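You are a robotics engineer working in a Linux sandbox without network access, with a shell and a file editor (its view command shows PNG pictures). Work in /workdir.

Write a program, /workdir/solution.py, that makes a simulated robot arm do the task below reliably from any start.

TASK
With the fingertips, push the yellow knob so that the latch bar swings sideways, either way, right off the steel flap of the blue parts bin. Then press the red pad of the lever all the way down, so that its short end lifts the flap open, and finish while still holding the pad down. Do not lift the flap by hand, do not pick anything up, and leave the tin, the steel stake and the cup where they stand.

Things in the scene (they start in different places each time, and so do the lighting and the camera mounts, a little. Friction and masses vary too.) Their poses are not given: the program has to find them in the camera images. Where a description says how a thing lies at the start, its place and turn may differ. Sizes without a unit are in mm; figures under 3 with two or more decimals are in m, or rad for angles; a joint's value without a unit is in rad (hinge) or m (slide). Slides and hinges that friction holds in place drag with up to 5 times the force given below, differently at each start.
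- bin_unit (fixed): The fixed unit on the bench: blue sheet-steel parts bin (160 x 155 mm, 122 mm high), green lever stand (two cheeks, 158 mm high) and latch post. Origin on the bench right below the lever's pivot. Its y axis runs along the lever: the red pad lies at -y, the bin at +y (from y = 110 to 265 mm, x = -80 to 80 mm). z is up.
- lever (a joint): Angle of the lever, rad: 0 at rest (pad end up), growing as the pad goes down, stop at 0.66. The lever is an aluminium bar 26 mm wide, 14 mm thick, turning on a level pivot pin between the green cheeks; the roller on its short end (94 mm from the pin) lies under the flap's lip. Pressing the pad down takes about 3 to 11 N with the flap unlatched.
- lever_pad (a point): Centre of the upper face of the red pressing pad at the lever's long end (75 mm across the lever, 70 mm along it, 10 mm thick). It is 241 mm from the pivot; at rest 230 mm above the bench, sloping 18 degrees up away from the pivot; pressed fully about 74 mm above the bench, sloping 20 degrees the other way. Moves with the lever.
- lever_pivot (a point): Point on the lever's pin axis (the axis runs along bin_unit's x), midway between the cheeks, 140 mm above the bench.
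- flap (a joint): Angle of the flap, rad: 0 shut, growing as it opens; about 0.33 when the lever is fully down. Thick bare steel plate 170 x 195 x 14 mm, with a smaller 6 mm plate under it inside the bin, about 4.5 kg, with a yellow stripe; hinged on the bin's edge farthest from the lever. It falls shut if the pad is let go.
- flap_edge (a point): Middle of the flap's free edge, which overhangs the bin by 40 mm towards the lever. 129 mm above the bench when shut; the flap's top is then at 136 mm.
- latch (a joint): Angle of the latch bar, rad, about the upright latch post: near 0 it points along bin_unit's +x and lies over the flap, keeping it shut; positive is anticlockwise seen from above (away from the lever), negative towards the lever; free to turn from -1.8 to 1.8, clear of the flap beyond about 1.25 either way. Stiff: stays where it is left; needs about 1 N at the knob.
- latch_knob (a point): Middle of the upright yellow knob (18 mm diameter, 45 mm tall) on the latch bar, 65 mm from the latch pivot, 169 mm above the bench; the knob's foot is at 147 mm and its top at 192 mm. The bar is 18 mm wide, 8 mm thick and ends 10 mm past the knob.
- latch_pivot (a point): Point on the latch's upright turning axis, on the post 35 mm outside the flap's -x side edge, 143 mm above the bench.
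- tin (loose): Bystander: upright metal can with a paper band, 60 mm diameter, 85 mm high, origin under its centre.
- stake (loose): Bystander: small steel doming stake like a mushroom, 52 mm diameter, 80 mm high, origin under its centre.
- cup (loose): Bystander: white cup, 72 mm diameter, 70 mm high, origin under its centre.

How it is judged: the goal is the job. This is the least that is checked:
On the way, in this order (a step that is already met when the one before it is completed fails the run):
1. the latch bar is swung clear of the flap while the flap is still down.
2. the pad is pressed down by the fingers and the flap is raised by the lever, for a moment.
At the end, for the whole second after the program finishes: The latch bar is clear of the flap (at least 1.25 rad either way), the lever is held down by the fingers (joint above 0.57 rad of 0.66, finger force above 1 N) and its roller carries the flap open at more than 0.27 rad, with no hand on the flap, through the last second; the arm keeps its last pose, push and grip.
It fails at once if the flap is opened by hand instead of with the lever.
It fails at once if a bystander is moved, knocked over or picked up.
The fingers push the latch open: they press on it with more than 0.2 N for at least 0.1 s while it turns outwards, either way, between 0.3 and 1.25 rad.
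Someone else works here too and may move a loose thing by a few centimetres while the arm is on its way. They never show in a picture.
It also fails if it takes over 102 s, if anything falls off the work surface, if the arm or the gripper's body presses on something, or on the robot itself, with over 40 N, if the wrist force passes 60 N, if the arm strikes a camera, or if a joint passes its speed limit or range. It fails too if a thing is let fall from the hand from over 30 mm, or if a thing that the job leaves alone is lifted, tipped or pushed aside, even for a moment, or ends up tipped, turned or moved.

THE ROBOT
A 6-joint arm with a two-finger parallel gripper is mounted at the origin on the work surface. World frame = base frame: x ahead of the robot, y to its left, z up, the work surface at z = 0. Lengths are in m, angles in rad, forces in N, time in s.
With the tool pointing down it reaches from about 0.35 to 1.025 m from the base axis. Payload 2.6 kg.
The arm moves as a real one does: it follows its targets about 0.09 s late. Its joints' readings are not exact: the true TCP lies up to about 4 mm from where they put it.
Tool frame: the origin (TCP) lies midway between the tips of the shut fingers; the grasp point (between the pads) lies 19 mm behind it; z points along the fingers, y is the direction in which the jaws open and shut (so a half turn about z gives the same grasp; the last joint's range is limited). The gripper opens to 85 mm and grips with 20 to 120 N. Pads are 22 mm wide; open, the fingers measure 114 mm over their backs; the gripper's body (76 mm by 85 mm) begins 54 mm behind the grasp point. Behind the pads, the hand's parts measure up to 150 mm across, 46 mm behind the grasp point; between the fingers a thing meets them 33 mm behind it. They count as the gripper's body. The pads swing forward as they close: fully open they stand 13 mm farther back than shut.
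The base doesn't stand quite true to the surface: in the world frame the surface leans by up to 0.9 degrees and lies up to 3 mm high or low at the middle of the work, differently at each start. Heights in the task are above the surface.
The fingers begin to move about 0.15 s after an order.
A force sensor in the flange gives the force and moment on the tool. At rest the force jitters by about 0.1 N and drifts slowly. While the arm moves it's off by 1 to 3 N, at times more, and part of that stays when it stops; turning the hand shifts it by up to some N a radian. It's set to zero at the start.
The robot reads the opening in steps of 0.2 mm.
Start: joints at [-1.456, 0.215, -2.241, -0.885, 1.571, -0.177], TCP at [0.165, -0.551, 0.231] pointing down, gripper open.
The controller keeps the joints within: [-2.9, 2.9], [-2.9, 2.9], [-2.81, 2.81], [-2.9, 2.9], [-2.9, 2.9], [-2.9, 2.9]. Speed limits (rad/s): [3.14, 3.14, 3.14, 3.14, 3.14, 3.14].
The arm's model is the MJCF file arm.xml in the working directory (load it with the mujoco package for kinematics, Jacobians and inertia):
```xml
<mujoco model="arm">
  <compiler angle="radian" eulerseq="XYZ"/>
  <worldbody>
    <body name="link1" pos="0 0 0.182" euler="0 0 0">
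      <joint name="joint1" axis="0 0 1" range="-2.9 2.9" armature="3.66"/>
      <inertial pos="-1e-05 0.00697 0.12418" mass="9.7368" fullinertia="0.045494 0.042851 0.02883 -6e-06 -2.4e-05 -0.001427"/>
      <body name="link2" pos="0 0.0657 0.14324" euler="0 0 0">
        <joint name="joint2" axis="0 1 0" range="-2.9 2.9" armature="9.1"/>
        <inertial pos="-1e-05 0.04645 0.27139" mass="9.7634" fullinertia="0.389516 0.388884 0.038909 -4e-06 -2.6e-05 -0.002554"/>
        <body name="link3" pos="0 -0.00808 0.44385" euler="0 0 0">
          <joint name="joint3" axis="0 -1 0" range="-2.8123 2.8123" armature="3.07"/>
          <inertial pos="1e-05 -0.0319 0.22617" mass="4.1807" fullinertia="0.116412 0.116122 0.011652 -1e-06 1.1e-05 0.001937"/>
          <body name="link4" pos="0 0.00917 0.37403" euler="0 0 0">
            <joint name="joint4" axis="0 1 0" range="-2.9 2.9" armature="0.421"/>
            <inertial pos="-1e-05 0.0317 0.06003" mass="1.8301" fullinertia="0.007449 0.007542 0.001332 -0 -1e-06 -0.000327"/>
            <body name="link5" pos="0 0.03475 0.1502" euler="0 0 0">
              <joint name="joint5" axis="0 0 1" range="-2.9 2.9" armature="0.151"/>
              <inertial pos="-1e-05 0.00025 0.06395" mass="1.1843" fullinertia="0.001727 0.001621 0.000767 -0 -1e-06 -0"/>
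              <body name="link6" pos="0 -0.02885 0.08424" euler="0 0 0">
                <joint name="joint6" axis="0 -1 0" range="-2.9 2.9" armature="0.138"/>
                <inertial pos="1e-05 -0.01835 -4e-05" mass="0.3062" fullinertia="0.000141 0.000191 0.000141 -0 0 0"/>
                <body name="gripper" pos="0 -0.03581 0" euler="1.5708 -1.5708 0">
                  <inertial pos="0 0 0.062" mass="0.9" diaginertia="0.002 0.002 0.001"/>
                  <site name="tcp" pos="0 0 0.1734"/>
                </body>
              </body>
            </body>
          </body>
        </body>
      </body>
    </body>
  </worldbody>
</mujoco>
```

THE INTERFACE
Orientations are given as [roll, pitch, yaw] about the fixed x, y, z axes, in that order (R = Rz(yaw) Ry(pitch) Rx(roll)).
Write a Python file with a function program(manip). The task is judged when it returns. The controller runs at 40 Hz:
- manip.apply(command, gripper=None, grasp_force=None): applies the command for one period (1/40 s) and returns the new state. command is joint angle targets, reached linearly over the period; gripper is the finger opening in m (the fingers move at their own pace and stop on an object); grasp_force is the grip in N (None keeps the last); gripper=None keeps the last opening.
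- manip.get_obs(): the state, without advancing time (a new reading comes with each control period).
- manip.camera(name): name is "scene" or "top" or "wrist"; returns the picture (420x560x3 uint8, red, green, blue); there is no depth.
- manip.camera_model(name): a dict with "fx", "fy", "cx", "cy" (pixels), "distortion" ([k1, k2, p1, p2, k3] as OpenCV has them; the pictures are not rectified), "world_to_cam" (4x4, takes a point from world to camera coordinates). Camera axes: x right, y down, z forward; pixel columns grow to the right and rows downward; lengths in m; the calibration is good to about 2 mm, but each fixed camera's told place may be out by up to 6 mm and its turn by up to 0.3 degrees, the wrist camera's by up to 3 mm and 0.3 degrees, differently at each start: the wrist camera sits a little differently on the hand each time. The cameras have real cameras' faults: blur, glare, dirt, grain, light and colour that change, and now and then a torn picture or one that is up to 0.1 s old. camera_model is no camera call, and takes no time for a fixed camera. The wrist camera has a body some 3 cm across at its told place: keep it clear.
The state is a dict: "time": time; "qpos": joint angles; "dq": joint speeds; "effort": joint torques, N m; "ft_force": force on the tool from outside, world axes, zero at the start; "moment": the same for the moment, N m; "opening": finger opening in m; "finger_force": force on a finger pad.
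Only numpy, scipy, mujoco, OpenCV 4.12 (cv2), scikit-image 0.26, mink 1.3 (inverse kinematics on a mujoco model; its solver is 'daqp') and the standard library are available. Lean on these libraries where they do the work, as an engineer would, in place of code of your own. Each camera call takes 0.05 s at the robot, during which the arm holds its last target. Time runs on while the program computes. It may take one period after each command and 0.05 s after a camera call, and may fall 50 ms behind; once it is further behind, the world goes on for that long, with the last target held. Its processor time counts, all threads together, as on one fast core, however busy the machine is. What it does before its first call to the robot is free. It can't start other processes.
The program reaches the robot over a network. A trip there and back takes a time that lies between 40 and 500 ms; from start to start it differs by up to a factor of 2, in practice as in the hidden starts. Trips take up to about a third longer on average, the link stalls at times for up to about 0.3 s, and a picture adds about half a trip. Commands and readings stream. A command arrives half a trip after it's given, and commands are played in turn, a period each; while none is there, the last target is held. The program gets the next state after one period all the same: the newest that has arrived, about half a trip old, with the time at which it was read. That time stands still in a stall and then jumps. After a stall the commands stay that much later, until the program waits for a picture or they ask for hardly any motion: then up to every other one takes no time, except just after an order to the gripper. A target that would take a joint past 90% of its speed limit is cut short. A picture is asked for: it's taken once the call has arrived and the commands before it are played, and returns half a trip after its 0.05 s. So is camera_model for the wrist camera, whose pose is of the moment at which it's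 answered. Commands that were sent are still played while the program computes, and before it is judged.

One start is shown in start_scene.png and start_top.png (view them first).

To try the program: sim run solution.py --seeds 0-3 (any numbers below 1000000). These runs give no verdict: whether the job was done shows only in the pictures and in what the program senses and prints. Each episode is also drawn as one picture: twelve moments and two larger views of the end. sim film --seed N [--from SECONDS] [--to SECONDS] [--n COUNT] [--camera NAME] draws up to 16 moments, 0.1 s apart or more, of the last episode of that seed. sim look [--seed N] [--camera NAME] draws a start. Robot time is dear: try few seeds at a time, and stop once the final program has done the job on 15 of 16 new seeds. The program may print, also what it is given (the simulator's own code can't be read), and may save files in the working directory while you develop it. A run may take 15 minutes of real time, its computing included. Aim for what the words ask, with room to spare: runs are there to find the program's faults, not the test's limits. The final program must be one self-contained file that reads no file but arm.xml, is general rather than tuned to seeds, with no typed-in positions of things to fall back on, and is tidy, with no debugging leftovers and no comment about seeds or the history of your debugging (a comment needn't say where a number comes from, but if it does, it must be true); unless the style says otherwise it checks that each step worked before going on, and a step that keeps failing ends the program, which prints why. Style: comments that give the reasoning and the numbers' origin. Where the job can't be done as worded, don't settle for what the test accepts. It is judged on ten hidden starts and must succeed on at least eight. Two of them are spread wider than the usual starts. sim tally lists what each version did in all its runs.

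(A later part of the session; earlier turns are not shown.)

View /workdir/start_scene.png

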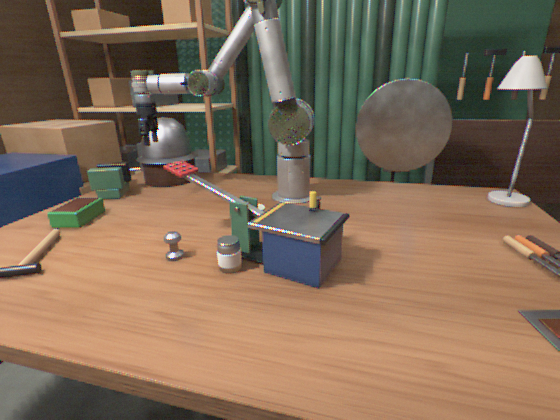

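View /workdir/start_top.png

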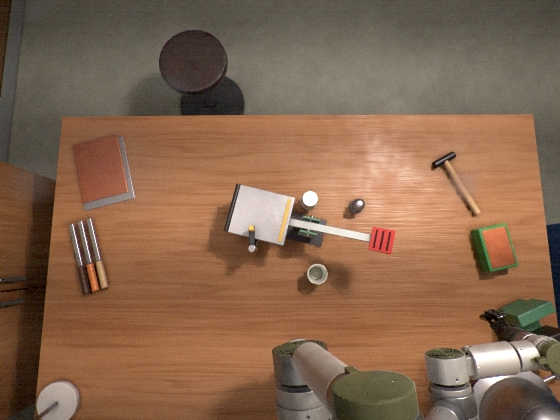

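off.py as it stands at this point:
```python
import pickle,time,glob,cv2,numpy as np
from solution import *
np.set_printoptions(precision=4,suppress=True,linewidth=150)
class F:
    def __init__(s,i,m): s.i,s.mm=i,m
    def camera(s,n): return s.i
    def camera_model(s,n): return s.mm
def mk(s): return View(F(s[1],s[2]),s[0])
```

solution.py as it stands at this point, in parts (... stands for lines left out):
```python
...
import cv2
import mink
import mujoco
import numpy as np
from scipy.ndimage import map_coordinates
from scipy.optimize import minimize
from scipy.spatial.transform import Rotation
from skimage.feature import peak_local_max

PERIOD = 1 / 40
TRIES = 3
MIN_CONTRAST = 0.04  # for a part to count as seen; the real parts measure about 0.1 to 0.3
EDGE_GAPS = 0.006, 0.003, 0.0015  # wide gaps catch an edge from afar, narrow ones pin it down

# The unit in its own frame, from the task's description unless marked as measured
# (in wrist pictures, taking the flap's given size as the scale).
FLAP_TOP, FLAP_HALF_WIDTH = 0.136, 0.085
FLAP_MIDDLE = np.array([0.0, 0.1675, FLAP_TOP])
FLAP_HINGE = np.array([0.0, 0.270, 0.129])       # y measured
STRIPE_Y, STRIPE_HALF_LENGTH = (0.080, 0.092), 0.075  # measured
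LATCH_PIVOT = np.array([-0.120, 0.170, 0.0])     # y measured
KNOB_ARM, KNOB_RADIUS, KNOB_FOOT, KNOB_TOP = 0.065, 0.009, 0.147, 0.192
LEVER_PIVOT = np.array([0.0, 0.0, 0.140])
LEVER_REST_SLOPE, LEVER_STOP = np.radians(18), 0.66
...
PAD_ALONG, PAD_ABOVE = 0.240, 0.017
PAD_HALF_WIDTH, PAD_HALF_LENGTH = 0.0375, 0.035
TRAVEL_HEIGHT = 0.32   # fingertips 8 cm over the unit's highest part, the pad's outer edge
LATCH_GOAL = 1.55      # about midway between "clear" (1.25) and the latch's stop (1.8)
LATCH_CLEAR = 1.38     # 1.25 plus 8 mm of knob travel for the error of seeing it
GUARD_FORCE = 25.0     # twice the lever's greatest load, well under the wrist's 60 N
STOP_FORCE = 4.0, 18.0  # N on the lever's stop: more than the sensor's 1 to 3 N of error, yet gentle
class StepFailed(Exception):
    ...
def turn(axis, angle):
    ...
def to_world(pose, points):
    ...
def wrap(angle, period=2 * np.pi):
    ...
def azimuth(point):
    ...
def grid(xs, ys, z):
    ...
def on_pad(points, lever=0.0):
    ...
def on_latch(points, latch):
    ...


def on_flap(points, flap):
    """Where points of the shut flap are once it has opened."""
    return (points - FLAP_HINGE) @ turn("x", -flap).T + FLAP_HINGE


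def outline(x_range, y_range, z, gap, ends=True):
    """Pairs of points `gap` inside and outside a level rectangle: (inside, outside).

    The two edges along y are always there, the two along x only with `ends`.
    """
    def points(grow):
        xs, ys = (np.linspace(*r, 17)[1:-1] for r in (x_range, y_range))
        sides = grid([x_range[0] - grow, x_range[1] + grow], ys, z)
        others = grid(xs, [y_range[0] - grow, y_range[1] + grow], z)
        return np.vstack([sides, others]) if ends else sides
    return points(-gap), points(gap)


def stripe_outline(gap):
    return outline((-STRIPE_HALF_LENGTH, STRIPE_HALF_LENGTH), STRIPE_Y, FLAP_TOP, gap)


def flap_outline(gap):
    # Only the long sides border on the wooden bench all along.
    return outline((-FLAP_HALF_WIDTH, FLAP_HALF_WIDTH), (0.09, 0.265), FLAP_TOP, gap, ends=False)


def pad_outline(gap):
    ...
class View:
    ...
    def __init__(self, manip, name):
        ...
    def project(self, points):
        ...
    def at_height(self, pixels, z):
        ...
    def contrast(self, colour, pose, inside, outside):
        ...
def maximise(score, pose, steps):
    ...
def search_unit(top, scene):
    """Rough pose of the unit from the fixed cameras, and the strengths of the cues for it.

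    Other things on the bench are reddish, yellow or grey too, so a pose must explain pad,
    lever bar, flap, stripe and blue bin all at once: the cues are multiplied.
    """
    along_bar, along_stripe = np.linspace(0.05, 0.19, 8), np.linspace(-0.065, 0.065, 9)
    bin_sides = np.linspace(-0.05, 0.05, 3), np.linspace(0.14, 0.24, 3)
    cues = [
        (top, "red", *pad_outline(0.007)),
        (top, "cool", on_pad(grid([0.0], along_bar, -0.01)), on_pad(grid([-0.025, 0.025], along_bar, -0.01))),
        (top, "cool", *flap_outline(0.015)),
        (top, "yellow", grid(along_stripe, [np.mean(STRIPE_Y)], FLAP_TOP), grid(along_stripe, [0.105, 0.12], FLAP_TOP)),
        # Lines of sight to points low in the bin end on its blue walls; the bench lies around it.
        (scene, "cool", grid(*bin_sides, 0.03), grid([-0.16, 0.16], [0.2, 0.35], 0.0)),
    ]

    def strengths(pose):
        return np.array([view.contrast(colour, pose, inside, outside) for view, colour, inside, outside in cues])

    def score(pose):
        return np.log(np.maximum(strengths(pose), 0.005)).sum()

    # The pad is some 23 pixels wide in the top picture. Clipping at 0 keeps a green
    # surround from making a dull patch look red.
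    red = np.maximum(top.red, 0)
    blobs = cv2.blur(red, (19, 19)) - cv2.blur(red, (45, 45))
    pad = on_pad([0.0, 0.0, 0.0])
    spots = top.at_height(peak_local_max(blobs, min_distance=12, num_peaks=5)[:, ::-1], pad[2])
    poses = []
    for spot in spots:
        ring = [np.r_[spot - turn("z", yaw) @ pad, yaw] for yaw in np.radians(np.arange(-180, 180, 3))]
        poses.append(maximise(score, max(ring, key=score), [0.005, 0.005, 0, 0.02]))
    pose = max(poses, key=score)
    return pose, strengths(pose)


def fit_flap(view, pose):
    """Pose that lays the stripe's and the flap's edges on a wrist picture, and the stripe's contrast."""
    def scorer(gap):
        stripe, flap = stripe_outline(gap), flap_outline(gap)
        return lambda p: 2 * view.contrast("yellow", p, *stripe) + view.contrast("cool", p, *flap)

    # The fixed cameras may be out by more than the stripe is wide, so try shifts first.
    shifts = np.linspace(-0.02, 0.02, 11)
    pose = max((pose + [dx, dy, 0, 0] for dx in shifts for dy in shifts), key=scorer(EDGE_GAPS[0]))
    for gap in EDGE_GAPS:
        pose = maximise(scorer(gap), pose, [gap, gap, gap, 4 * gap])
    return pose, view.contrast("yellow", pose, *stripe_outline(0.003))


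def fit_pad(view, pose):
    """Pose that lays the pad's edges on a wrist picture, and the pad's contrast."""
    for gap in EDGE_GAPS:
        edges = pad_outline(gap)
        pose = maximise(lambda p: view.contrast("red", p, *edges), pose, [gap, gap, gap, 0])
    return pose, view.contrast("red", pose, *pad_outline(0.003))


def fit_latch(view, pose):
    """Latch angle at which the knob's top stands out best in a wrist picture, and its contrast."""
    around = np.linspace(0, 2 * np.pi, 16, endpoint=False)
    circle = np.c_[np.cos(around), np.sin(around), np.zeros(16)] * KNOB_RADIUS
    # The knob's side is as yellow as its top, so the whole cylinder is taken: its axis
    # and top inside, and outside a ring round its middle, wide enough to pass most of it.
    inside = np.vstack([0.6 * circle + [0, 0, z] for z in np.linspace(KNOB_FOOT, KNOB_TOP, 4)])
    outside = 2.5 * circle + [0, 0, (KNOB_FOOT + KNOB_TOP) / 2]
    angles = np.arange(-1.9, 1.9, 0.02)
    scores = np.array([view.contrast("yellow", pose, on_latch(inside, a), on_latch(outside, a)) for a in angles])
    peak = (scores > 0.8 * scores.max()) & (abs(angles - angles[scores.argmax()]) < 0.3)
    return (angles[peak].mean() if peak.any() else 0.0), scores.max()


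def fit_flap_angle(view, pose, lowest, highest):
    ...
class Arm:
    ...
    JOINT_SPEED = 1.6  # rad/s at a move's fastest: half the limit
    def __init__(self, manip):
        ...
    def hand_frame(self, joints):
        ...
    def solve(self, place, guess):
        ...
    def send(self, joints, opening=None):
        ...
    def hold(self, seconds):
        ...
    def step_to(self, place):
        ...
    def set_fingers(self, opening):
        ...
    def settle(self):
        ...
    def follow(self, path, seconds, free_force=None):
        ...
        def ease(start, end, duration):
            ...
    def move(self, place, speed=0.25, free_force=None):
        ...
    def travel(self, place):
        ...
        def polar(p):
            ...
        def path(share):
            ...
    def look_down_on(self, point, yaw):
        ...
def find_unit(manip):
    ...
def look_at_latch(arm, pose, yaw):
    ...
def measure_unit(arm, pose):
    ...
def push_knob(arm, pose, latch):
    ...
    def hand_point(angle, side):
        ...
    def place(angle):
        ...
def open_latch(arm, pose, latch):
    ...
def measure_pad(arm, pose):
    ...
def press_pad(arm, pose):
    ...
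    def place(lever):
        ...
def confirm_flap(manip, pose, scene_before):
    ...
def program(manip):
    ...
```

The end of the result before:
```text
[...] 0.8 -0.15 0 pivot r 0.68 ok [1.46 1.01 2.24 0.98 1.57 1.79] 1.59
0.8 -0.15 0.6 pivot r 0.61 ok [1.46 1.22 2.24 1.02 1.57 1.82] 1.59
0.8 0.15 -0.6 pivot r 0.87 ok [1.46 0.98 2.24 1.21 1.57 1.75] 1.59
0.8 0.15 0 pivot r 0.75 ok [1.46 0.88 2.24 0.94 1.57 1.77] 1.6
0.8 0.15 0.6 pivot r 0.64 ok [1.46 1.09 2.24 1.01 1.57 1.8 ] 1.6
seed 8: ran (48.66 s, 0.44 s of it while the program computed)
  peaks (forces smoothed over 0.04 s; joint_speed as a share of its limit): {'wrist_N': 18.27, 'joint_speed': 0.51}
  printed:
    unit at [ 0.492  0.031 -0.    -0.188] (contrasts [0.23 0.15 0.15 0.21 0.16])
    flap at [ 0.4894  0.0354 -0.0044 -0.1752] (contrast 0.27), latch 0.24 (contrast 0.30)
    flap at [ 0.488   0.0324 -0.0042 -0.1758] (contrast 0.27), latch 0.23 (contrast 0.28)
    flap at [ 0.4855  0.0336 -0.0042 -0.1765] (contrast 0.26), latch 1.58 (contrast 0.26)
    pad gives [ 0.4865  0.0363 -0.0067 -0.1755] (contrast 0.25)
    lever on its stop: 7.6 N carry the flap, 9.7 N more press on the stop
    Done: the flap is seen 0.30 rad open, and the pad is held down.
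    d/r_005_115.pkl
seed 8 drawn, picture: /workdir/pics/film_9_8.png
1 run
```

```bash
cd /workdir; cat > t8.py <<'E'
from off import *
n=m=0;t=time.time()
for f in sorted(glob.glob('d/r_*')):
    pics,log=pickle.load(open(f,'rb')); V=[mk(p) for p in pics]
    p,w=search_unit(V[0],V[1])
    for v in V[2:5]:
        q,c0=fit_flap(v,p); rng=np.random.default_rng(0)
        for _ in range(12):
            d=rng.uniform(-1,1,4)*[.014,.014,.012,.05]; r,c=fit_flap(v,q+d); n+=1
            if abs(r-q)[:3].max()>.002: m+=1;print(d,r-q,round(c,2),round(c0,2))
    v=V[5];q=fit_pad(v,p)[0]
    print('pad',max(abs(fit_pad(v,q+rng.uniform(-1,1,4)*[.008,.008,.012,0])[0]-q).max() for _ in range(20)))
print(m,n,(time.time()-t)/n)
E
python t8.py
```

View /workdir/pics/film_9_8.png

```text
pad 0.012697790660897513
[ 0.0032 -0.0033  0.0119  0.0481] [-0.0053  0.0043  0.0174  0.0021] 0.12 0.16
[ 0.0032 -0.0033  0.0119  0.0481] [ 0.0027  0.0041  0.0168 -0.0033] 0.14 0.2
[-0.0004  0.0109  0.0104 -0.0142] [ 0.0027  0.0041  0.0169 -0.0032] 0.14 0.2
pad 8.431347675089823e-05
[ 0.01   -0.0131  0.0055 -0.0324] [ 0.0049 -0.0036 -0.0143 -0.0002] 0.25 0.33
[ 0.0038 -0.0064 -0.011  -0.0483] [ 0.0039 -0.0031 -0.0133 -0.    ] 0.25 0.34
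pad 0.025079266359009894
[ 0.0038 -0.0064 -0.011  -0.0483] [ 0.0057 -0.0024 -0.0149 -0.0003] 0.19 0.24
[ 0.0032 -0.0033  0.0119  0.0481] [ 0.0066 -0.0029 -0.0175 -0.0014] 0.19 0.24
[ 0.0102  0.0012 -0.0048 -0.0077] [ 0.0071 -0.0037 -0.0205  0.0008] 0.2 0.26
pad 0.00013855877425809904
pad 9.340904233744608e-05
[ 0.0038 -0.0064 -0.011  -0.0483] [ 0.0034 -0.007  -0.0212 -0.0006] 0.21 0.26
pad 0.0016841346804378323
9 216 0.07245967123243544
```

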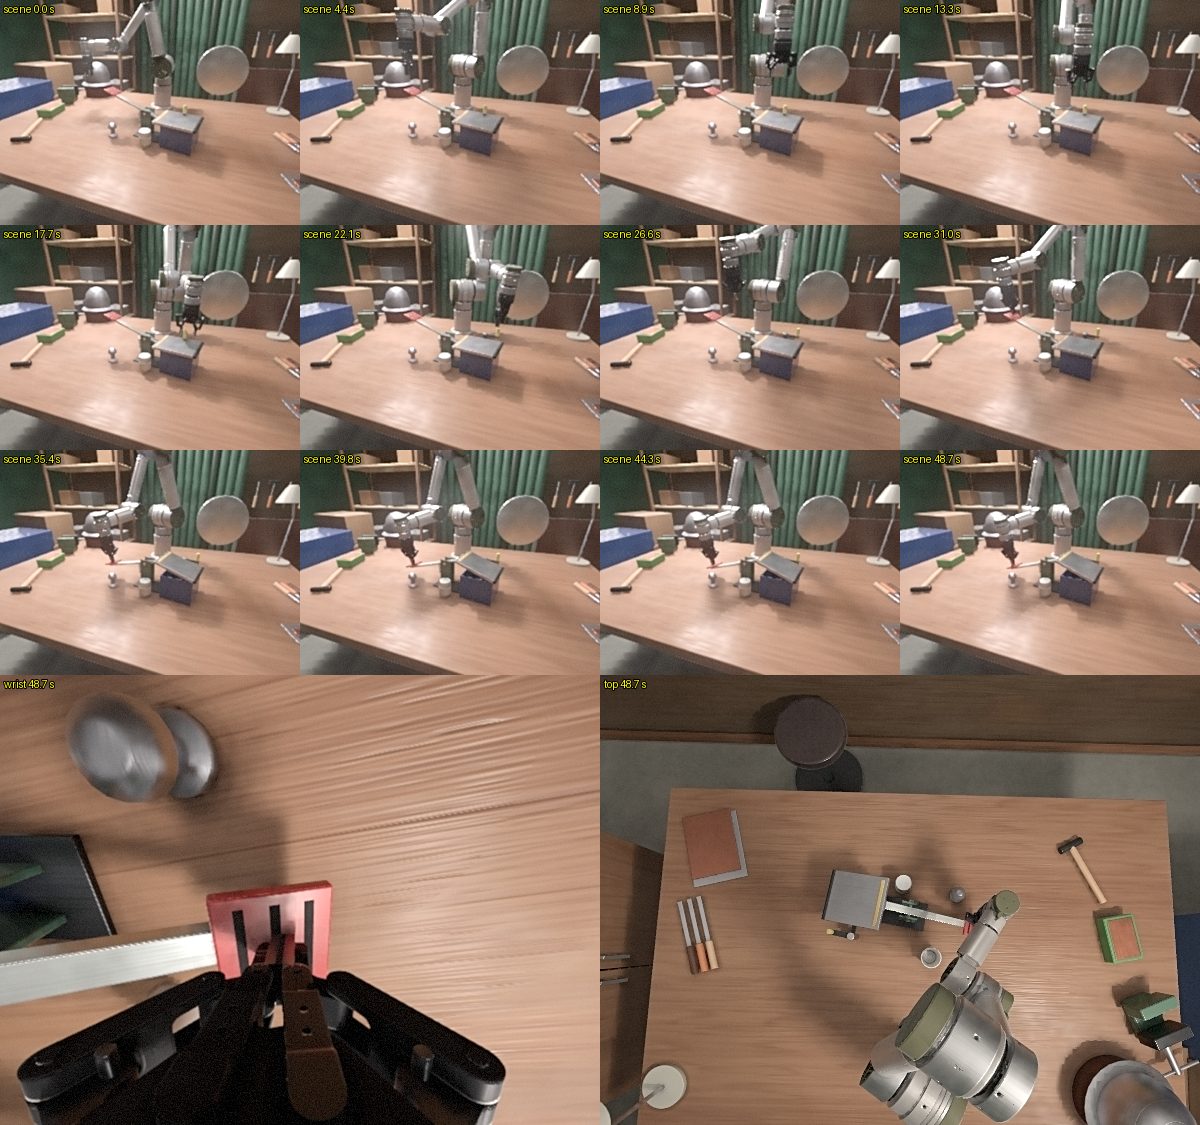

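```bash
cd /workdir; python - <<'E'
s=open('solution.py').read()
def rep(a,b):
    global s
    assert s.count(a)==1,a
    s=s.replace(a,b)
rep('''EDGE_GAPS = 0.006, 0.003, 0.0015  # wide gaps catch an edge from afar, narrow ones pin it down
''','''# An edge is found by comparing colours a gap to either side of it. Several gaps together
# give one broad peak that draws a fit in from afar; the narrowest alone then pins it down.
BROAD, NARROW = (0.0015, 0.003, 0.0045, 0.006), (0.0015,)
''')
rep("z, gap, ends=True","z, gaps, ends=True")
rep("points `gap` inside and outside","points each of `gaps` inside and outside")
rep("return points(-gap), points(gap)","return np.vstack([points(-g) for g in gaps]), np.vstack([points(g) for g in gaps])")
for n in('stripe','flap','pad'): rep(f"def {n}_outline(gap)",f"def {n}_outline(gaps)")
rep("FLAP_TOP, gap)","FLAP_TOP, gaps)");rep("FLAP_TOP, gap, ends","FLAP_TOP, gaps, ends");rep("0.0, gap)","0.0, gaps)")
rep("pad_outline(0.007)","pad_outline([0.007])");rep("flap_outline(0.015)","flap_outline([0.015])")
rep("stripe_outline(0.003)","stripe_outline([0.003])");rep("pad_outline(0.003)","pad_outline([0.003])")
rep('''    def scorer(gap):
        stripe, flap = stripe_outline(gap), flap_outline(gap)''','''    def scorer(gaps):
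        stripe, flap = stripe_outline(gaps), flap_outline(gaps)''')
rep('''key=scorer(EDGE_GAPS[0]))
    for gap in EDGE_GAPS:
        pose = maximise(scorer(gap), pose, [gap, gap, gap, 4 * gap])''','''key=scorer(BROAD))
    for gaps in (BROAD, BROAD, NARROW):  # the simplex is restarted once in case it stalled
        pose = maximise(scorer(gaps), pose, max(gaps) * np.array([1, 1, 1, 4]))''')
rep('''    for gap in EDGE_GAPS:
        edges = pad_outline(gap)
        pose = maximise(lambda p: view.contrast("red", p, *edges), pose, [gap, gap, gap, 0])''','''    for gaps in (BROAD, BROAD, NARROW):
        edges = pad_outline(gaps)
        pose = maximise(lambda p: view.contrast("red", p, *edges), pose, max(gaps) * np.array([1, 1, 1, 0]))''')
rep('''    # The knob's side is as yellow as its top, so the whole cylinder is taken: its axis
    # and top inside, and outside a ring round its middle, wide enough to pass most of it.
''','''    # The knob's side is as yellow as its top, so the inside points fill its whole height.
    # The outside points ring its middle, widely enough to miss most of it in a slanting view.
''')
rep("at which the knob's top stands out","at which the knob stands out")
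open('solution.py','w').write(s)
E
python t8.py
```

```text
pad 5.3351806013948386e-05
pad 0.012476379987732322
pad 0.011709240611512906
pad 6.006074302840683e-05
pad 0.0001056730687638988
pad 7.94498013545952e-05
0 216 0.09176976040557579
```

```bash
cd /workdir; python - <<'E'
s=open('solution.py').read()
def rep(a,b):
    global s
    assert s.count(a)==1,a
    s=s.replace(a,b)
rep('''    for gaps in (BROAD, BROAD, NARROW):
        edges = pad_outline(gaps)
        pose = maximise(lambda p: view.contrast("red", p, *edges), pose, max(gaps) * np.array([1, 1, 1, 0]))''','''    def scorer(gaps):
        edges = pad_outline(gaps)
        return lambda p: view.contrast("red", p, *edges)

    # The pad's dark ribs make false peaks, so try shifts first.
    shifts = np.linspace(-0.012, 0.012, 7)
    pose = max((pose + [dx, dy, dz, 0] for dx in shifts for dy in shifts for dz in shifts[::2]), key=scorer(BROAD))
    for gaps in (BROAD, BROAD, NARROW):
        pose = maximise(scorer(gaps), pose, max(gaps) * np.array([1, 1, 1, 0]))''')
open('solution.py','w').write(s)
E
python t8.py;  cat solution.py wrap.txt > dev.py; sim run solution.py --seeds 100-103
```

```text
pad 0.00015317329095810173
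pad 0.000108228515573296
pad 4.918494784317273e-05
pad 0.00014806581567772606
pad 7.665756302269785e-05
pad 7.484120634585444e-05
0 216 0.10758558577961391
seed 100: ran (51.33 s, 0.59 s of it while the program computed)
  peaks (forces smoothed over 0.04 s; joint_speed as a share of its limit): {'wrist_N': 21.57, 'joint_speed': 0.51}
  printed:
    unit at [ 0.578  0.11  -0.     0.013] (contrasts [0.23 0.16 0.13 0.19 0.09])
    flap at [ 0.5761  0.1186 -0.0053  0.0223] (contrast 0.27), latch 0.30 (contrast 0.31)
    flap at [ 0.5773  0.1139 -0.005   0.0216] (contrast 0.25), latch 0.30 (contrast 0.30)
    flap at [ 0.5744  0.1145 -0.0061  0.0222] (contrast 0.29), latch 1.56 (contrast 0.18)
    pad gives [ 0.5725  0.1166 -0.0093  0.0219] (contrast 0.21)
    lever on its stop: 9.2 N carry the flap, 10.6 N more press on the stop
    Done: the flap is seen 0.38 rad open, and the pad is held down.
seed 101: ran (50.38 s, 0.57 s of it while the program computed)
  peaks (forces smoothed over 0.04 s; joint_speed as a share of its limit): {'wrist_N': 18.68, 'joint_speed': 0.51}
  printed:
    unit at [ 0.567  0.094 -0.     0.304] (contrasts [0.22 0.14 0.13 0.19 0.11])
    flap at [ 0.5621  0.0945 -0.0075  0.3374] (contrast 0.27), latch -0.12 (contrast 0.29)
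    flap at [ 0.5628  0.09   -0.0072  0.3356] (contrast 0.28), latch -0.13 (contrast 0.25)
    flap at [ 0.5617  0.0908 -0.0075  0.3383] (contrast 0.28), latch 1.58 (contrast 0.24)
    pad gives [ 0.5569  0.0921 -0.0081  0.3365] (contrast 0.27)
    lever on its stop: 8.6 N carry the flap, 8.7 N more press on the stop
    Done: the flap is seen 0.33 rad open, and the pad is held down.
seed 102: ran (48.15 s, 0.62 s of it while the program computed)
  peaks (forces smoothed over 0.04 s; joint_speed as a share of its limit): {'wrist_N': 21.25, 'joint_speed': 0.51}
  printed:
    unit at [ 0.462  0.093 -0.    -0.021] (contrasts [0.14 0.14 0.15 0.16 0.24])
    flap at [ 0.456   0.0878 -0.0083 -0.0219] (contrast 0.09), latch 0.11 (contrast 0.22)
    flap at [ 0.4535  0.0882 -0.0079 -0.0242] (contrast 0.10), latch 0.09 (contrast 0.21)
    flap at [ 0.4533  0.0894 -0.0086 -0.0232] (contrast 0.11), latch 1.61 (contrast 0.23)
    pad gives [ 0.4528  0.0882 -0.0149 -0.0231] (contrast 0.14)
    lever on its stop: 8.6 N carry the flap, 11.7 N more press on the stop
    Done: the flap is seen 0.29 rad open, and the pad is held down.
seed 103: ran (47.54 s, 0.57 s of it while the program computed)
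  peaks (forces smoothed over 0.04 s; joint_speed as a share of its limit): {'wrist_N': 19.13, 'joint_speed': 0.5}
  printed:
    unit at [ 0.543 -0.071 -0.    -0.133] (contrasts [0.21 0.17 0.15 0.19 0.1 ])
    flap at [ 0.5375 -0.078  -0.0073 -0.1269] (contrast 0.22), latch 0.22 (contrast 0.27)
    flap at [ 0.5399 -0.0815 -0.0072 -0.1288] (contrast 0.21), latch 0.21 (contrast 0.25)
    flap at [ 0.5386 -0.0817 -0.0078 -0.1272] (contrast 0.22), latch 1.60 (contrast 0.20)
    pad gives [ 0.5356 -0.0801 -0.0126 -0.1278] (contrast 0.22)
    lever on its stop: 9.9 N carry the flap, 7.7 N more press on the stop
    Done: the flap is seen 0.29 rad open, and the pad is held down.
seed 100 drawn, picture: /workdir/pics/film_13_100.png
seed 101 drawn, picture: /workdir/pics/film_13_101.png
seed 102 drawn, picture: /workdir/pics/film_13_102.png
seed 103 drawn, picture: /workdir/pics/film_13_103.png
4 run
```

View /workdir/pics/film_13_102.png

```bash
cd /workdir; cat solution.py; sim film --seed 102 --from 14 --to 23 --n 12 --camera wrist
```

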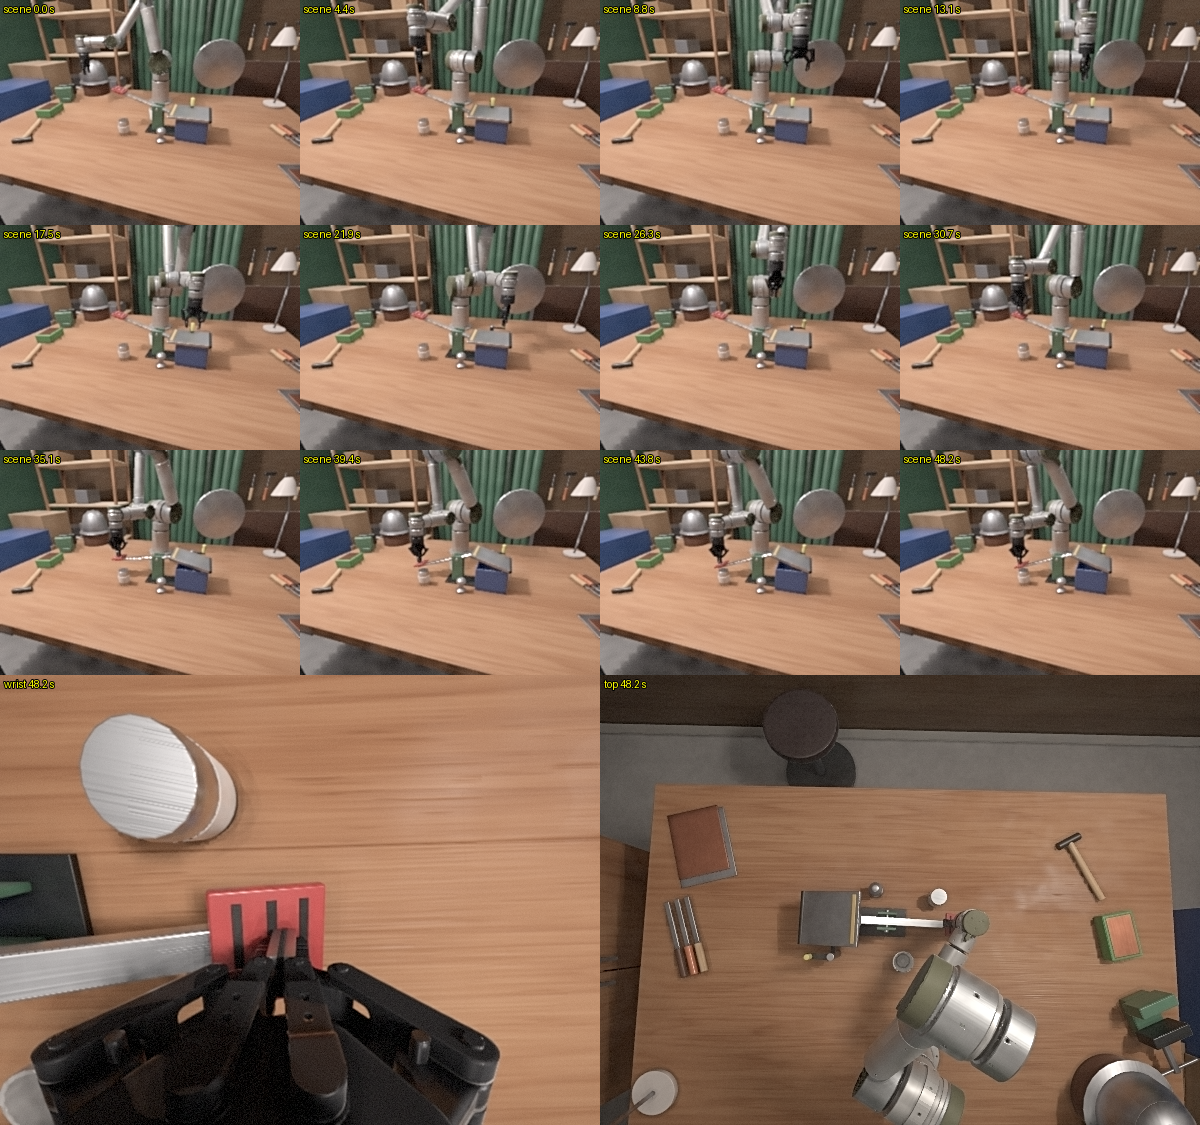

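```text
"""Unlatch the parts bin, then hold its flap open with the lever.

1. The fixed cameras find the unit roughly; the wrist camera then measures it.
2. One fingertip pushes the yellow knob round the latch post; a picture confirms it.
3. The shut fingertips take the red pad down its arc and feel for the lever's stop.

A pose of the unit is (x, y, z, yaw) in the world. Lengths are in m, angles in rad.
"""
import cv2
import mink
import mujoco
import numpy as np
from scipy.ndimage import map_coordinates
from scipy.optimize import minimize
from scipy.spatial.transform import Rotation
from skimage.feature import peak_local_max

PERIOD = 1 / 40
TRIES = 3
MIN_CONTRAST = 0.04  # for a part to count as seen; the real parts measure about 0.1 to 0.3
# An edge is found by comparing colours a gap to either side of it. Several gaps together
# give one broad peak that draws a fit in from afar; the narrowest alone then pins it down.
BROAD, NARROW = (0.0015, 0.003, 0.0045, 0.006), (0.0015,)

# The unit in its own frame, from the task's description unless marked as measured
# (in wrist pictures, taking the flap's given size as the scale).
FLAP_TOP, FLAP_HALF_WIDTH = 0.136, 0.085
FLAP_MIDDLE = np.array([0.0, 0.1675, FLAP_TOP])
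FLAP_HINGE = np.array([0.0, 0.270, 0.129])       # y measured
STRIPE_Y, STRIPE_HALF_LENGTH = (0.080, 0.092), 0.075  # measured
LATCH_PIVOT = np.array([-0.120, 0.170, 0.0])     # y measured
KNOB_ARM, KNOB_RADIUS, KNOB_FOOT, KNOB_TOP = 0.065, 0.009, 0.147, 0.192
LEVER_PIVOT = np.array([0.0, 0.0, 0.140])
LEVER_REST_SLOPE, LEVER_STOP = np.radians(18), 0.66
# The pad's face lies half the bar (7 mm) plus the pad (10 mm) above the bar's axis,
# so 240 mm along the bar gives the stated 241 mm from the pivot.
PAD_ALONG, PAD_ABOVE = 0.240, 0.017
PAD_HALF_WIDTH, PAD_HALF_LENGTH = 0.0375, 0.035

TRAVEL_HEIGHT = 0.32   # fingertips 8 cm over the unit's highest part, the pad's outer edge
LATCH_GOAL = 1.55      # about midway between "clear" (1.25) and the latch's stop (1.8)
LATCH_CLEAR = 1.38     # 1.25 plus 8 mm of knob travel for the error of seeing it
GUARD_FORCE = 25.0     # twice the lever's greatest load, well under the wrist's 60 N
STOP_FORCE = 4.0, 18.0  # N on the lever's stop: more than the sensor's 1 to 3 N of error, yet gentle


class StepFailed(Exception):
    """A step did not work; the message says why."""


# ---------------------------------------------------------------- geometry

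def turn(axis, angle):
    return Rotation.from_euler(axis, angle).as_matrix()


def to_world(pose, points):
    return np.asarray(points) @ turn("z", pose[3]).T + pose[:3]


def wrap(angle, period=2 * np.pi):
    return (angle + period / 2) % period - period / 2


def azimuth(point):
    return np.arctan2(point[1], point[0])


def grid(xs, ys, z):
    return np.array([(x, y, z) for x in xs for y in ys])


def on_pad(points, lever=0.0):
    """Points given from the centre of the pad's face, in the unit's frame."""
    on_lever = np.asarray(points) + [0.0, -PAD_ALONG, PAD_ABOVE]
    return on_lever @ turn("x", lever - LEVER_REST_SLOPE).T + LEVER_PIVOT


def on_latch(points, latch):
    """Points given from the knob's axis (x outwards, z above the bench), in the unit's frame."""
    return (np.asarray(points) + [KNOB_ARM, 0.0, 0.0]) @ turn("z", latch).T + LATCH_PIVOT


def on_flap(points, flap):
    """Where points of the shut flap are once it has opened."""
    return (points - FLAP_HINGE) @ turn("x", -flap).T + FLAP_HINGE


def outline(x_range, y_range, z, gaps, ends=True):
    """Pairs of points each of `gaps` inside and outside a level rectangle: (inside, outside).

    The two edges along y are always there, the two along x only with `ends`.
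    """
    def points(grow):
        xs, ys = (np.linspace(*r, 17)[1:-1] for r in (x_range, y_range))
        sides = grid([x_range[0] - grow, x_range[1] + grow], ys, z)
        others = grid(xs, [y_range[0] - grow, y_range[1] + grow], z)
        return np.vstack([sides, others]) if ends else sides
    return np.vstack([points(-g) for g in gaps]), np.vstack([points(g) for g in gaps])


def stripe_outline(gaps):
    return outline((-STRIPE_HALF_LENGTH, STRIPE_HALF_LENGTH), STRIPE_Y, FLAP_TOP, gaps)


def flap_outline(gaps):
    # Only the long sides border on the wooden bench all along.
    return outline((-FLAP_HALF_WIDTH, FLAP_HALF_WIDTH), (0.09, 0.265), FLAP_TOP, gaps, ends=False)


def pad_outline(gaps):
    pairs = outline((-PAD_HALF_WIDTH, PAD_HALF_WIDTH), (-PAD_HALF_LENGTH, PAD_HALF_LENGTH), 0.0, gaps)
    return tuple(on_pad(p) for p in pairs)


# ---------------------------------------------------------------- seeing

class View:
    """One picture with its camera model, as colour maps that hardly depend on brightness."""

    def __init__(self, manip, name):
        picture = manip.camera(name)
        model = manip.camera_model(name)
        self.matrix = np.array([[model["fx"], 0, model["cx"]], [0, model["fy"], model["cy"]], [0, 0, 1.0]])
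        self.distortion = np.asarray(model["distortion"], float)
        world_to_cam = np.asarray(model["world_to_cam"], float)
        self.rotation, self.shift = world_to_cam[:3, :3], world_to_cam[:3, 3]
        self.eye = -self.rotation.T @ self.shift
        r, g, b = cv2.split(cv2.GaussianBlur(picture.astype(np.float32), (0, 0), 0.8))
        total = r + g + b + 90  # the constant keeps the grain in dark places from counting as colour
        self.red = (r - 2 * g + b) / total              # near 0 for both wood and grey
        self.yellow = (np.minimum(r, g) - b) / total - self.red
        self.cool = (b - r) / total                     # blue > grey > wood

    def project(self, points):
        in_camera = points @ self.rotation.T + self.shift
        pixels, _ = cv2.projectPoints(in_camera, np.zeros(3), np.zeros(3), self.matrix, self.distortion)
        return pixels.reshape(-1, 2)

    def at_height(self, pixels, z):
        """World points at height z that are seen at the pixels."""
        flat = cv2.undistortPoints(pixels.astype(float).reshape(-1, 1, 2), self.matrix, self.distortion)
        rays = np.c_[flat.reshape(-1, 2), np.ones(len(pixels))] @ self.rotation
        return self.eye + rays * ((z - self.eye[2]) / rays[:, 2:])

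    def contrast(self, colour, pose, inside, outside):
        """How much more of a colour the unit's points `inside` show than those `outside`."""
        u, v = self.project(to_world(pose, np.vstack([inside, outside]))).T
        values = map_coordinates(getattr(self, colour), [v, u], order=1, mode="nearest")
        return values[:len(inside)].mean() - values[len(inside):].mean()


def maximise(score, pose, steps):
    """The best pose near the given one; a coordinate whose step is 0 stays as it is."""
    basis = np.diag(steps)[np.nonzero(steps)]
    n = len(basis)
    best = minimize(lambda k: -score(pose + k @ basis), np.zeros(n), method="Nelder-Mead",
                    options={"initial_simplex": np.vstack([np.zeros(n), np.eye(n)]), "xatol": 0.05, "fatol": 1e-3})
    return pose + best.x @ basis


def search_unit(top, scene):
    """Rough pose of the unit from the fixed cameras, and the strengths of the cues for it.

    Other things on the bench are reddish, yellow or grey too, so a pose must explain pad,
    lever bar, flap, stripe and blue bin all at once: the cues are multiplied.
    """
    along_bar, along_stripe = np.linspace(0.05, 0.19, 8), np.linspace(-0.065, 0.065, 9)
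    bin_sides = np.linspace(-0.05, 0.05, 3), np.linspace(0.14, 0.24, 3)
    cues = [
        (top, "red", *pad_outline([0.007])),
        (top, "cool", on_pad(grid([0.0], along_bar, -0.01)), on_pad(grid([-0.025, 0.025], along_bar, -0.01))),
        (top, "cool", *flap_outline([0.015])),
        (top, "yellow", grid(along_stripe, [np.mean(STRIPE_Y)], FLAP_TOP), grid(along_stripe, [0.105, 0.12], FLAP_TOP)),
        # Lines of sight to points low in the bin end on its blue walls; the bench lies around it.
        (scene, "cool", grid(*bin_sides, 0.03), grid([-0.16, 0.16], [0.2, 0.35], 0.0)),
    ]

    def strengths(pose):
        return np.array([view.contrast(colour, pose, inside, outside) for view, colour, inside, outside in cues])

    def score(pose):
        return np.log(np.maximum(strengths(pose), 0.005)).sum()

    # The pad is some 23 pixels wide in the top picture. Clipping at 0 keeps a green
    # surround from making a dull patch look red.
    red = np.maximum(top.red, 0)
    blobs = cv2.blur(red, (19, 19)) - cv2.blur(red, (45, 45))
    pad = on_pad([0.0, 0.0, 0.0])
    spots = top.at_height(peak_local_max(blobs, min_distance=12, num_peaks=5)[:, ::-1], pad[2])
    poses = []
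    for spot in spots:
        ring = [np.r_[spot - turn("z", yaw) @ pad, yaw] for yaw in np.radians(np.arange(-180, 180, 3))]
        poses.append(maximise(score, max(ring, key=score), [0.005, 0.005, 0, 0.02]))
    pose = max(poses, key=score)
    return pose, strengths(pose)


def fit_flap(view, pose):
    """Pose that lays the stripe's and the flap's edges on a wrist picture, and the stripe's contrast."""
    def scorer(gaps):
        stripe, flap = stripe_outline(gaps), flap_outline(gaps)
        return lambda p: 2 * view.contrast("yellow", p, *stripe) + view.contrast("cool", p, *flap)

    # The fixed cameras may be out by more than the stripe is wide, so try shifts first.
    shifts = np.linspace(-0.02, 0.02, 11)
    pose = max((pose + [dx, dy, 0, 0] for dx in shifts for dy in shifts), key=scorer(BROAD))
    for gaps in (BROAD, BROAD, NARROW):  # the simplex is restarted once in case it stalled
        pose = maximise(scorer(gaps), pose, max(gaps) * np.array([1, 1, 1, 4]))
    return pose, view.contrast("yellow", pose, *stripe_outline([0.003]))


def fit_pad(view, pose):
    """Pose that lays the pad's edges on a wrist picture, and the pad's contrast."""
    def scorer(gaps):
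        edges = pad_outline(gaps)
        return lambda p: view.contrast("red", p, *edges)

    # The pad's dark ribs make false peaks, so try shifts first.
    shifts = np.linspace(-0.012, 0.012, 7)
    pose = max((pose + [dx, dy, dz, 0] for dx in shifts for dy in shifts for dz in shifts[::2]), key=scorer(BROAD))
    for gaps in (BROAD, BROAD, NARROW):
        pose = maximise(scorer(gaps), pose, max(gaps) * np.array([1, 1, 1, 0]))
    return pose, view.contrast("red", pose, *pad_outline([0.003]))


def fit_latch(view, pose):
    """Latch angle at which the knob stands out best in a wrist picture, and its contrast."""
    around = np.linspace(0, 2 * np.pi, 16, endpoint=False)
    circle = np.c_[np.cos(around), np.sin(around), np.zeros(16)] * KNOB_RADIUS
    # The knob's side is as yellow as its top, so the inside points fill its whole height.
    # The outside points ring its middle, widely enough to miss most of it in a slanting view.
    inside = np.vstack([0.6 * circle + [0, 0, z] for z in np.linspace(KNOB_FOOT, KNOB_TOP, 4)])
    outside = 2.5 * circle + [0, 0, (KNOB_FOOT + KNOB_TOP) / 2]
    angles = np.arange(-1.9, 1.9, 0.02)
    scores = np.array([view.contrast("yellow", pose, on_latch(inside, a), on_latch(outside, a)) for a in angles])
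    peak = (scores > 0.8 * scores.max()) & (abs(angles - angles[scores.argmax()]) < 0.3)
    return (angles[peak].mean() if peak.any() else 0.0), scores.max()


def fit_flap_angle(view, pose, lowest, highest):
    """Flap angle, within a range, at which the stripe stands out best in the scene picture."""
    along = np.linspace(-0.065, 0.065, 15)
    stripe, beside = grid(along, [np.mean(STRIPE_Y)], FLAP_TOP), grid(along, [0.074, 0.105], FLAP_TOP)
    return max(np.arange(lowest, highest, 0.005),
               key=lambda a: view.contrast("yellow", pose, on_flap(stripe, a), on_flap(beside, a)))


# ---------------------------------------------------------------- moving

class Arm:
    """Smooth moves with the fingers pointing down; a place of the hand is (x, y, z, yaw)."""

    JOINT_SPEED = 1.6  # rad/s at a move's fastest: half the limit

    def __init__(self, manip):
        self.manip = manip
        model = mujoco.MjModel.from_xml_path("arm.xml")
        self.kinematics = mink.Configuration(model)
        self.task = mink.FrameTask("tcp", "site", position_cost=1.0, orientation_cost=0.3)
        self.limits = [mink.ConfigurationLimit(model)]
        self.state = manip.get_obs()
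        self.joints = np.array(self.state["qpos"])
        hand = self.hand_frame(self.joints)
        self.place = np.r_[hand[:3, 3], azimuth(hand[:3, 0])]

    def hand_frame(self, joints):
        self.kinematics.update(joints)
        return self.kinematics.get_transform_frame_to_world("tcp", "site").as_matrix()

    def solve(self, place, guess):
        self.kinematics.update(guess)
        # Low down, the elbow's range ends with the upright hand 0.38 m from the base axis.
        # Nearer than 0.41 m, the wrist therefore leans outwards, by 14 degrees at most.
        radius = np.hypot(*place[:2])
        lean = np.clip(3 * (0.41 - radius), 0, 0.25) * np.array([-place[1], place[0], 0]) / radius
        down = mink.SO3.exp(lean) @ mink.SO3.from_rpy_radians(np.pi, 0.0, place[3])
        self.task.set_target(mink.SE3.from_rotation_and_translation(down, place[:3]))
        for _ in range(30):
            step = mink.solve_ik(self.kinematics, [self.task], 1.0, "daqp", damping=1e-6, limits=self.limits)
            self.kinematics.integrate_inplace(step, 1.0)
            if np.linalg.norm(self.task.compute_error(self.kinematics)) < 1e-5:
                return self.kinematics.q.copy()
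        raise StepFailed(f"the hand cannot reach {np.round(place, 3)}")

    def send(self, joints, opening=None):
        self.joints = joints
        self.state = self.manip.apply(joints, gripper=opening)

    def hold(self, seconds):
        for _ in range(round(seconds / PERIOD)):
            self.send(self.joints)

    def step_to(self, place):
        """One period's worth of a slow move."""
        self.send(self.solve(place, self.joints))
        self.place = place

    def set_fingers(self, opening):
        self.send(self.joints, opening)

    def settle(self):
        """Wait until every command is played and the arm is still; return the force on the hand."""
        self.hold(0.25)  # the arm follows 0.09 s late
        self.manip.camera_model("wrist")  # answered only after the commands before it
        forces = []
        for _ in range(4):
            self.send(self.joints)
            forces.append(self.state["ft_force"])
        return np.mean(forces, axis=0)

    def follow(self, path, seconds, free_force=None):
        """Run along path(0..1), easing in and out. Return the share of it that was done.

        Given the force reading of the free hand, the move is guarded: on meeting too
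        much force it returns to the point of the path at which that force was read.
        """
        shares = np.linspace(0, 1, 41)
        knots = [self.joints]
        for share in shares[1:]:
            knots.append(self.solve(path(share), knots[-1]))
        knots = np.array(knots)
        peak_rate = np.pi / 2 * abs(np.diff(knots, axis=0)).max() / shares[1]
        seconds = max(seconds, peak_rate / self.JOINT_SPEED)

        def ease(start, end, duration):
            n = int(np.ceil(duration / PERIOD))
            for share in start + (end - start) * (1 - np.cos(np.pi * np.arange(1, n + 1) / n)) / 2:
                self.send(np.array([np.interp(share, shares, column) for column in knots.T]))
                self.place = path(share)
                yield share

        for share in ease(0.0, 1.0, seconds):
            if free_force is not None and np.linalg.norm(self.state["ft_force"] - free_force) > GUARD_FORCE:
                reached = min(share, shares[np.linalg.norm(knots - self.state["qpos"], axis=1).argmin()])
                list(ease(share, reached, 0.3))
                return reached
        return 1.0

    def move(self, place, speed=0.25, free_force=None):
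        """Straight move; `speed` is the mean speed."""
        start, place = self.place, np.asarray(place, float)
        seconds = 0.3 + np.linalg.norm((place - start)[:3]) / speed
        return self.follow(lambda s: start + s * (place - start), seconds, free_force)

    def travel(self, place):
        """Rise, then swing round the base (a straight line could pass too near it) to the place."""
        height = max(place[2], self.place[2])
        if height > self.place[2] + 0.005:
            self.move(np.r_[self.place[:2], height, self.place[3]])

        def polar(p):
            return np.array([np.hypot(p[0], p[1]), azimuth(p), p[2], wrap(p[3] - azimuth(p))])

        start, end = polar(self.place), polar(place)

        def path(share):
            radius, angle, z, yaw = start + share * (end - start)
            return np.array([radius * np.cos(angle), radius * np.sin(angle), z, angle + yaw])

        self.follow(path, 0.6 + np.linalg.norm((place - self.place)[:3]) / 0.35)

    def look_down_on(self, point, yaw):
        """Wrist picture from right above a point, with the hand turned `yaw` from pointing outwards."""
        yaw += azimuth(point)
        offset = 0.069 * np.array([np.cos(yaw), np.sin(yaw)])  # the camera's told place, along the hand's x
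        self.travel(np.r_[point[:2] - offset, TRAVEL_HEIGHT, yaw])
        self.hold(0.4)  # the arm lags by 0.09 s and a picture may be 0.1 s old
        return View(self.manip, "wrist")


# ---------------------------------------------------------------- the job

def find_unit(manip):
    """Rough pose of the unit, and the scene picture with the flap still shut."""
    for _ in range(TRIES):
        top, scene = View(manip, "top"), View(manip, "scene")
        pose, strengths = search_unit(top, scene)
        print(f"unit at {np.round(pose, 3)} (contrasts {np.round(strengths, 2)})")
        if np.sum(strengths < MIN_CONTRAST) <= 1:  # glare may wash out one cue; the wrist camera checks anyway
            return pose, scene
    raise StepFailed("the bin unit was not found in the fixed cameras' pictures")


def look_at_latch(arm, pose, yaw):
    """Pose of the unit and latch angle from one wrist picture."""
    for attempt in range(TRIES):
        # A new try looks from a little to the side, which moves glare and lens dirt off the flap.
        spot = FLAP_MIDDLE + [-0.03 + 0.02 * attempt, 0.0, 0.0]
        view = arm.look_down_on(to_world(pose, spot), yaw * (1 - 0.1 * attempt))
        fitted, stripe = fit_flap(view, pose)
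        latch, knob = fit_latch(view, fitted)
        print(f"flap at {np.round(fitted, 4)} (contrast {stripe:.2f}), latch {latch:.2f} (contrast {knob:.2f})")
        if min(stripe, knob) > MIN_CONTRAST and np.linalg.norm((fitted - pose)[:3]) < 0.035:
            return fitted, latch
    raise StepFailed("the wrist camera cannot make out the flap's stripe and the knob")


def measure_unit(arm, pose):
    """Two looks with the hand half a turn apart: the camera mount's error cancels in their mean."""
    for _ in range(TRIES):
        pose_a, latch_a = look_at_latch(arm, pose, -np.pi / 2)
        pose_b, latch_b = look_at_latch(arm, pose, np.pi / 2)
        apart = to_world(pose_a, on_latch([0, 0, KNOB_TOP], latch_a)) - to_world(pose_b, on_latch([0, 0, KNOB_TOP], latch_b))
        # Each look may be out by 3 mm and 0.3 degrees per axis, in opposite directions.
        if np.linalg.norm(apart) < 0.016:
            return (pose_a + pose_b) / 2, (latch_a + latch_b) / 2
    raise StepFailed("the two wrist views keep disagreeing about the knob's place")


def push_knob(arm, pose, latch):
    """Swing the latch with the inner face of one fingertip.

    That face is flat and 22 mm wide, and the hand turns with the bar, so the push stays
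    square to the bar and an error in the pivot's place only lets the knob slide on it.
    The other finger runs ahead in the air: the knob is never gripped.
    """
    opening = 0.055
    lead = opening / 2 - KNOB_RADIUS  # from the knob's axis to the hand's middle while pushing
    height = KNOB_FOOT + 0.015        # 15 mm over the bar leaves some 25 mm of knob beside the fingertip

    def hand_point(angle, side):
        return to_world(pose, on_latch([0.0, side * lead, height], angle))

    # End on the side farther from the base, where the arm is less folded up; a latch
    # that is already well on its way keeps its direction.
    side = np.sign(latch) if abs(latch) > 0.6 else max((1, -1), key=lambda s: np.hypot(*hand_point(s * LATCH_GOAL, s)[:2]))
    start, end = latch - side * lead / KNOB_ARM, side * LATCH_GOAL  # at the start the knob is midway between the fingers
    middle = (start + end) / 2
    outwards = azimuth(hand_point(middle, side))
    yaw_middle = outwards + wrap(pose[3] + middle - outwards, np.pi)  # of two like grasps, the one the last joint has room for

    def place(angle):
        return np.r_[hand_point(angle, side), yaw_middle + angle - middle]

    arm.set_fingers(opening)
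    arm.travel(place(start) + [0, 0, 0.06, 0])
    free = arm.settle()
    if arm.move(place(start), speed=0.04, free_force=free) < 1:
        print("the fingers met something on the way down to the knob")
    else:
        reached = start + (end - start) * arm.follow(lambda s: place(start + s * (end - start)), 4.0, free)
        arm.hold(0.2)
        arm.follow(lambda s: place(reached - s * side * 0.15), 0.5)  # off the knob before rising
    arm.move(arm.place + [0, 0, 0.06, 0], speed=0.1)


def open_latch(arm, pose, latch):
    """Push the knob until a wrist picture shows the bar clear of the flap."""
    pushes = 0
    while abs(latch) < LATCH_CLEAR:
        if pushes == TRIES:
            raise StepFailed(f"the latch stays at {latch:.2f} rad, not clear of the flap")
        push_knob(arm, pose, latch)
        pushes += 1
        _, latch = look_at_latch(arm, pose, np.clip(wrap(arm.place[3] - azimuth(arm.place)), -np.pi / 2, np.pi / 2))


def measure_pad(arm, pose):
    """The unit's pose as it holds at the pad: over the 0.4 m from the flap, the bench's lean adds up to 6 mm."""
    for attempt in range(TRIES):
        # Along the pad's normal, its red side faces are hidden and do not widen its outline.
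        spot = on_pad([0.015 * attempt, 0.0, 0.2])
        view = arm.look_down_on(to_world(pose, spot), wrap(pose[3] - azimuth(to_world(pose, spot)), np.pi))
        fitted, contrast = fit_pad(view, pose)
        print(f"pad gives {np.round(fitted, 4)} (contrast {contrast:.2f})")
        if contrast > MIN_CONTRAST and np.linalg.norm((fitted - pose)[:3]) < 0.02:
            return fitted
    raise StepFailed("the wrist camera does not find the red pad where it should be")


def press_pad(arm, pose):
    """Take the pad down to the lever's stop and hold it there. On failure, back off and say why."""
    yaw = arm.place[3]  # as in the look at the pad: jaws along the lever

    def place(lever):
        return np.r_[to_world(pose, on_pad([0.0, 0.0, 0.0], lever)), yaw]

    # 0.01 rad of lever is 2.4 mm at the pad. The quick part starts 14 mm over the pad and ends
    # 19 mm short of the stop, which is then felt for until 12 mm past where it should be.
    above, near, deepest = -0.06, LEVER_STOP - 0.08, LEVER_STOP + 0.05
    arm.travel(place(above) + [0, 0, 0.02, 0])
    arm.move(place(above), speed=0.1)
    free = arm.settle()
    done = arm.follow(lambda s: place(above + s * (near - above)), 6.0, free)
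    lever = above + done * (near - above)
    load = (arm.settle() - free)[2]
    if done < 1 or load > 18:  # the unlatched lever takes 3 to 11 N
        trouble = f"the lever is blocked at about {lever:.2f} rad"
    elif load < 1:
        trouble = "the fingers do not feel the pad"
    else:
        # On the stop the force grows by about 8 N per mm (measured), and a reading can be
        # a second behind its command: creeping at 1.5 mm/s overshoots by some 12 N.
        carrying = free[2] + load
        while lever < deepest and arm.state["ft_force"][2] < carrying + STOP_FORCE[0]:
            lever += 0.0015 / PAD_ALONG * PERIOD
            arm.step_to(place(lever))
        # Check the push at rest and correct it if need be. The band is wide because, with the
        # joints' friction, the force stays the same for the first 2 mm or so of backing off.
        for _ in range(12):
            extra = arm.settle()[2] - carrying
            if STOP_FORCE[0] < extra < STOP_FORCE[1]:
                print(f"lever on its stop: {load:.1f} N carry the flap, {extra:.1f} N more press on the stop")
                return None
            if lever > deepest:
                break
            lever += np.sign(np.mean(STOP_FORCE) - extra) * 0.001 / PAD_ALONG
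            arm.move(place(lever))
        trouble = "the lever's stop was not felt"
    arm.follow(lambda s: place(lever + s * (above - lever)), 4.0)  # along the arc, so the flap comes down gently
    return trouble


def confirm_flap(manip, pose, scene_before):
    """Compare with the picture of the shut flap, so the scene camera's own error drops out."""
    shut = fit_flap_angle(scene_before, pose, -0.05, 0.05)  # 0.05 rad is 9 mm at the stripe
    for _ in range(TRIES):
        opened = fit_flap_angle(View(manip, "scene"), pose, -0.05, 0.45) - shut
        if opened > 0.27:
            print(f"Done: the flap is seen {opened:.2f} rad open, and the pad is held down.")
            return
    raise StepFailed(f"the lever is held on its stop, but the flap is seen only {opened:.2f} rad open")


def program(manip):
    arm = Arm(manip)
    try:
        pose, scene_before = find_unit(manip)
        for _ in range(TRIES):
            pose, latch = measure_unit(arm, pose)
            open_latch(arm, pose, latch)
            arm.set_fingers(0.0)
            trouble = press_pad(arm, measure_pad(arm, pose))
            if trouble is None:
                confirm_flap(manip, pose, scene_before)
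                return
            print(trouble)
        raise StepFailed(trouble)
    except StepFailed as failure:
        print(f"Stopped: {failure}.")
picture: /workdir/pics/part_0_102.png
```

View /workdir/pics/part_0_102.png

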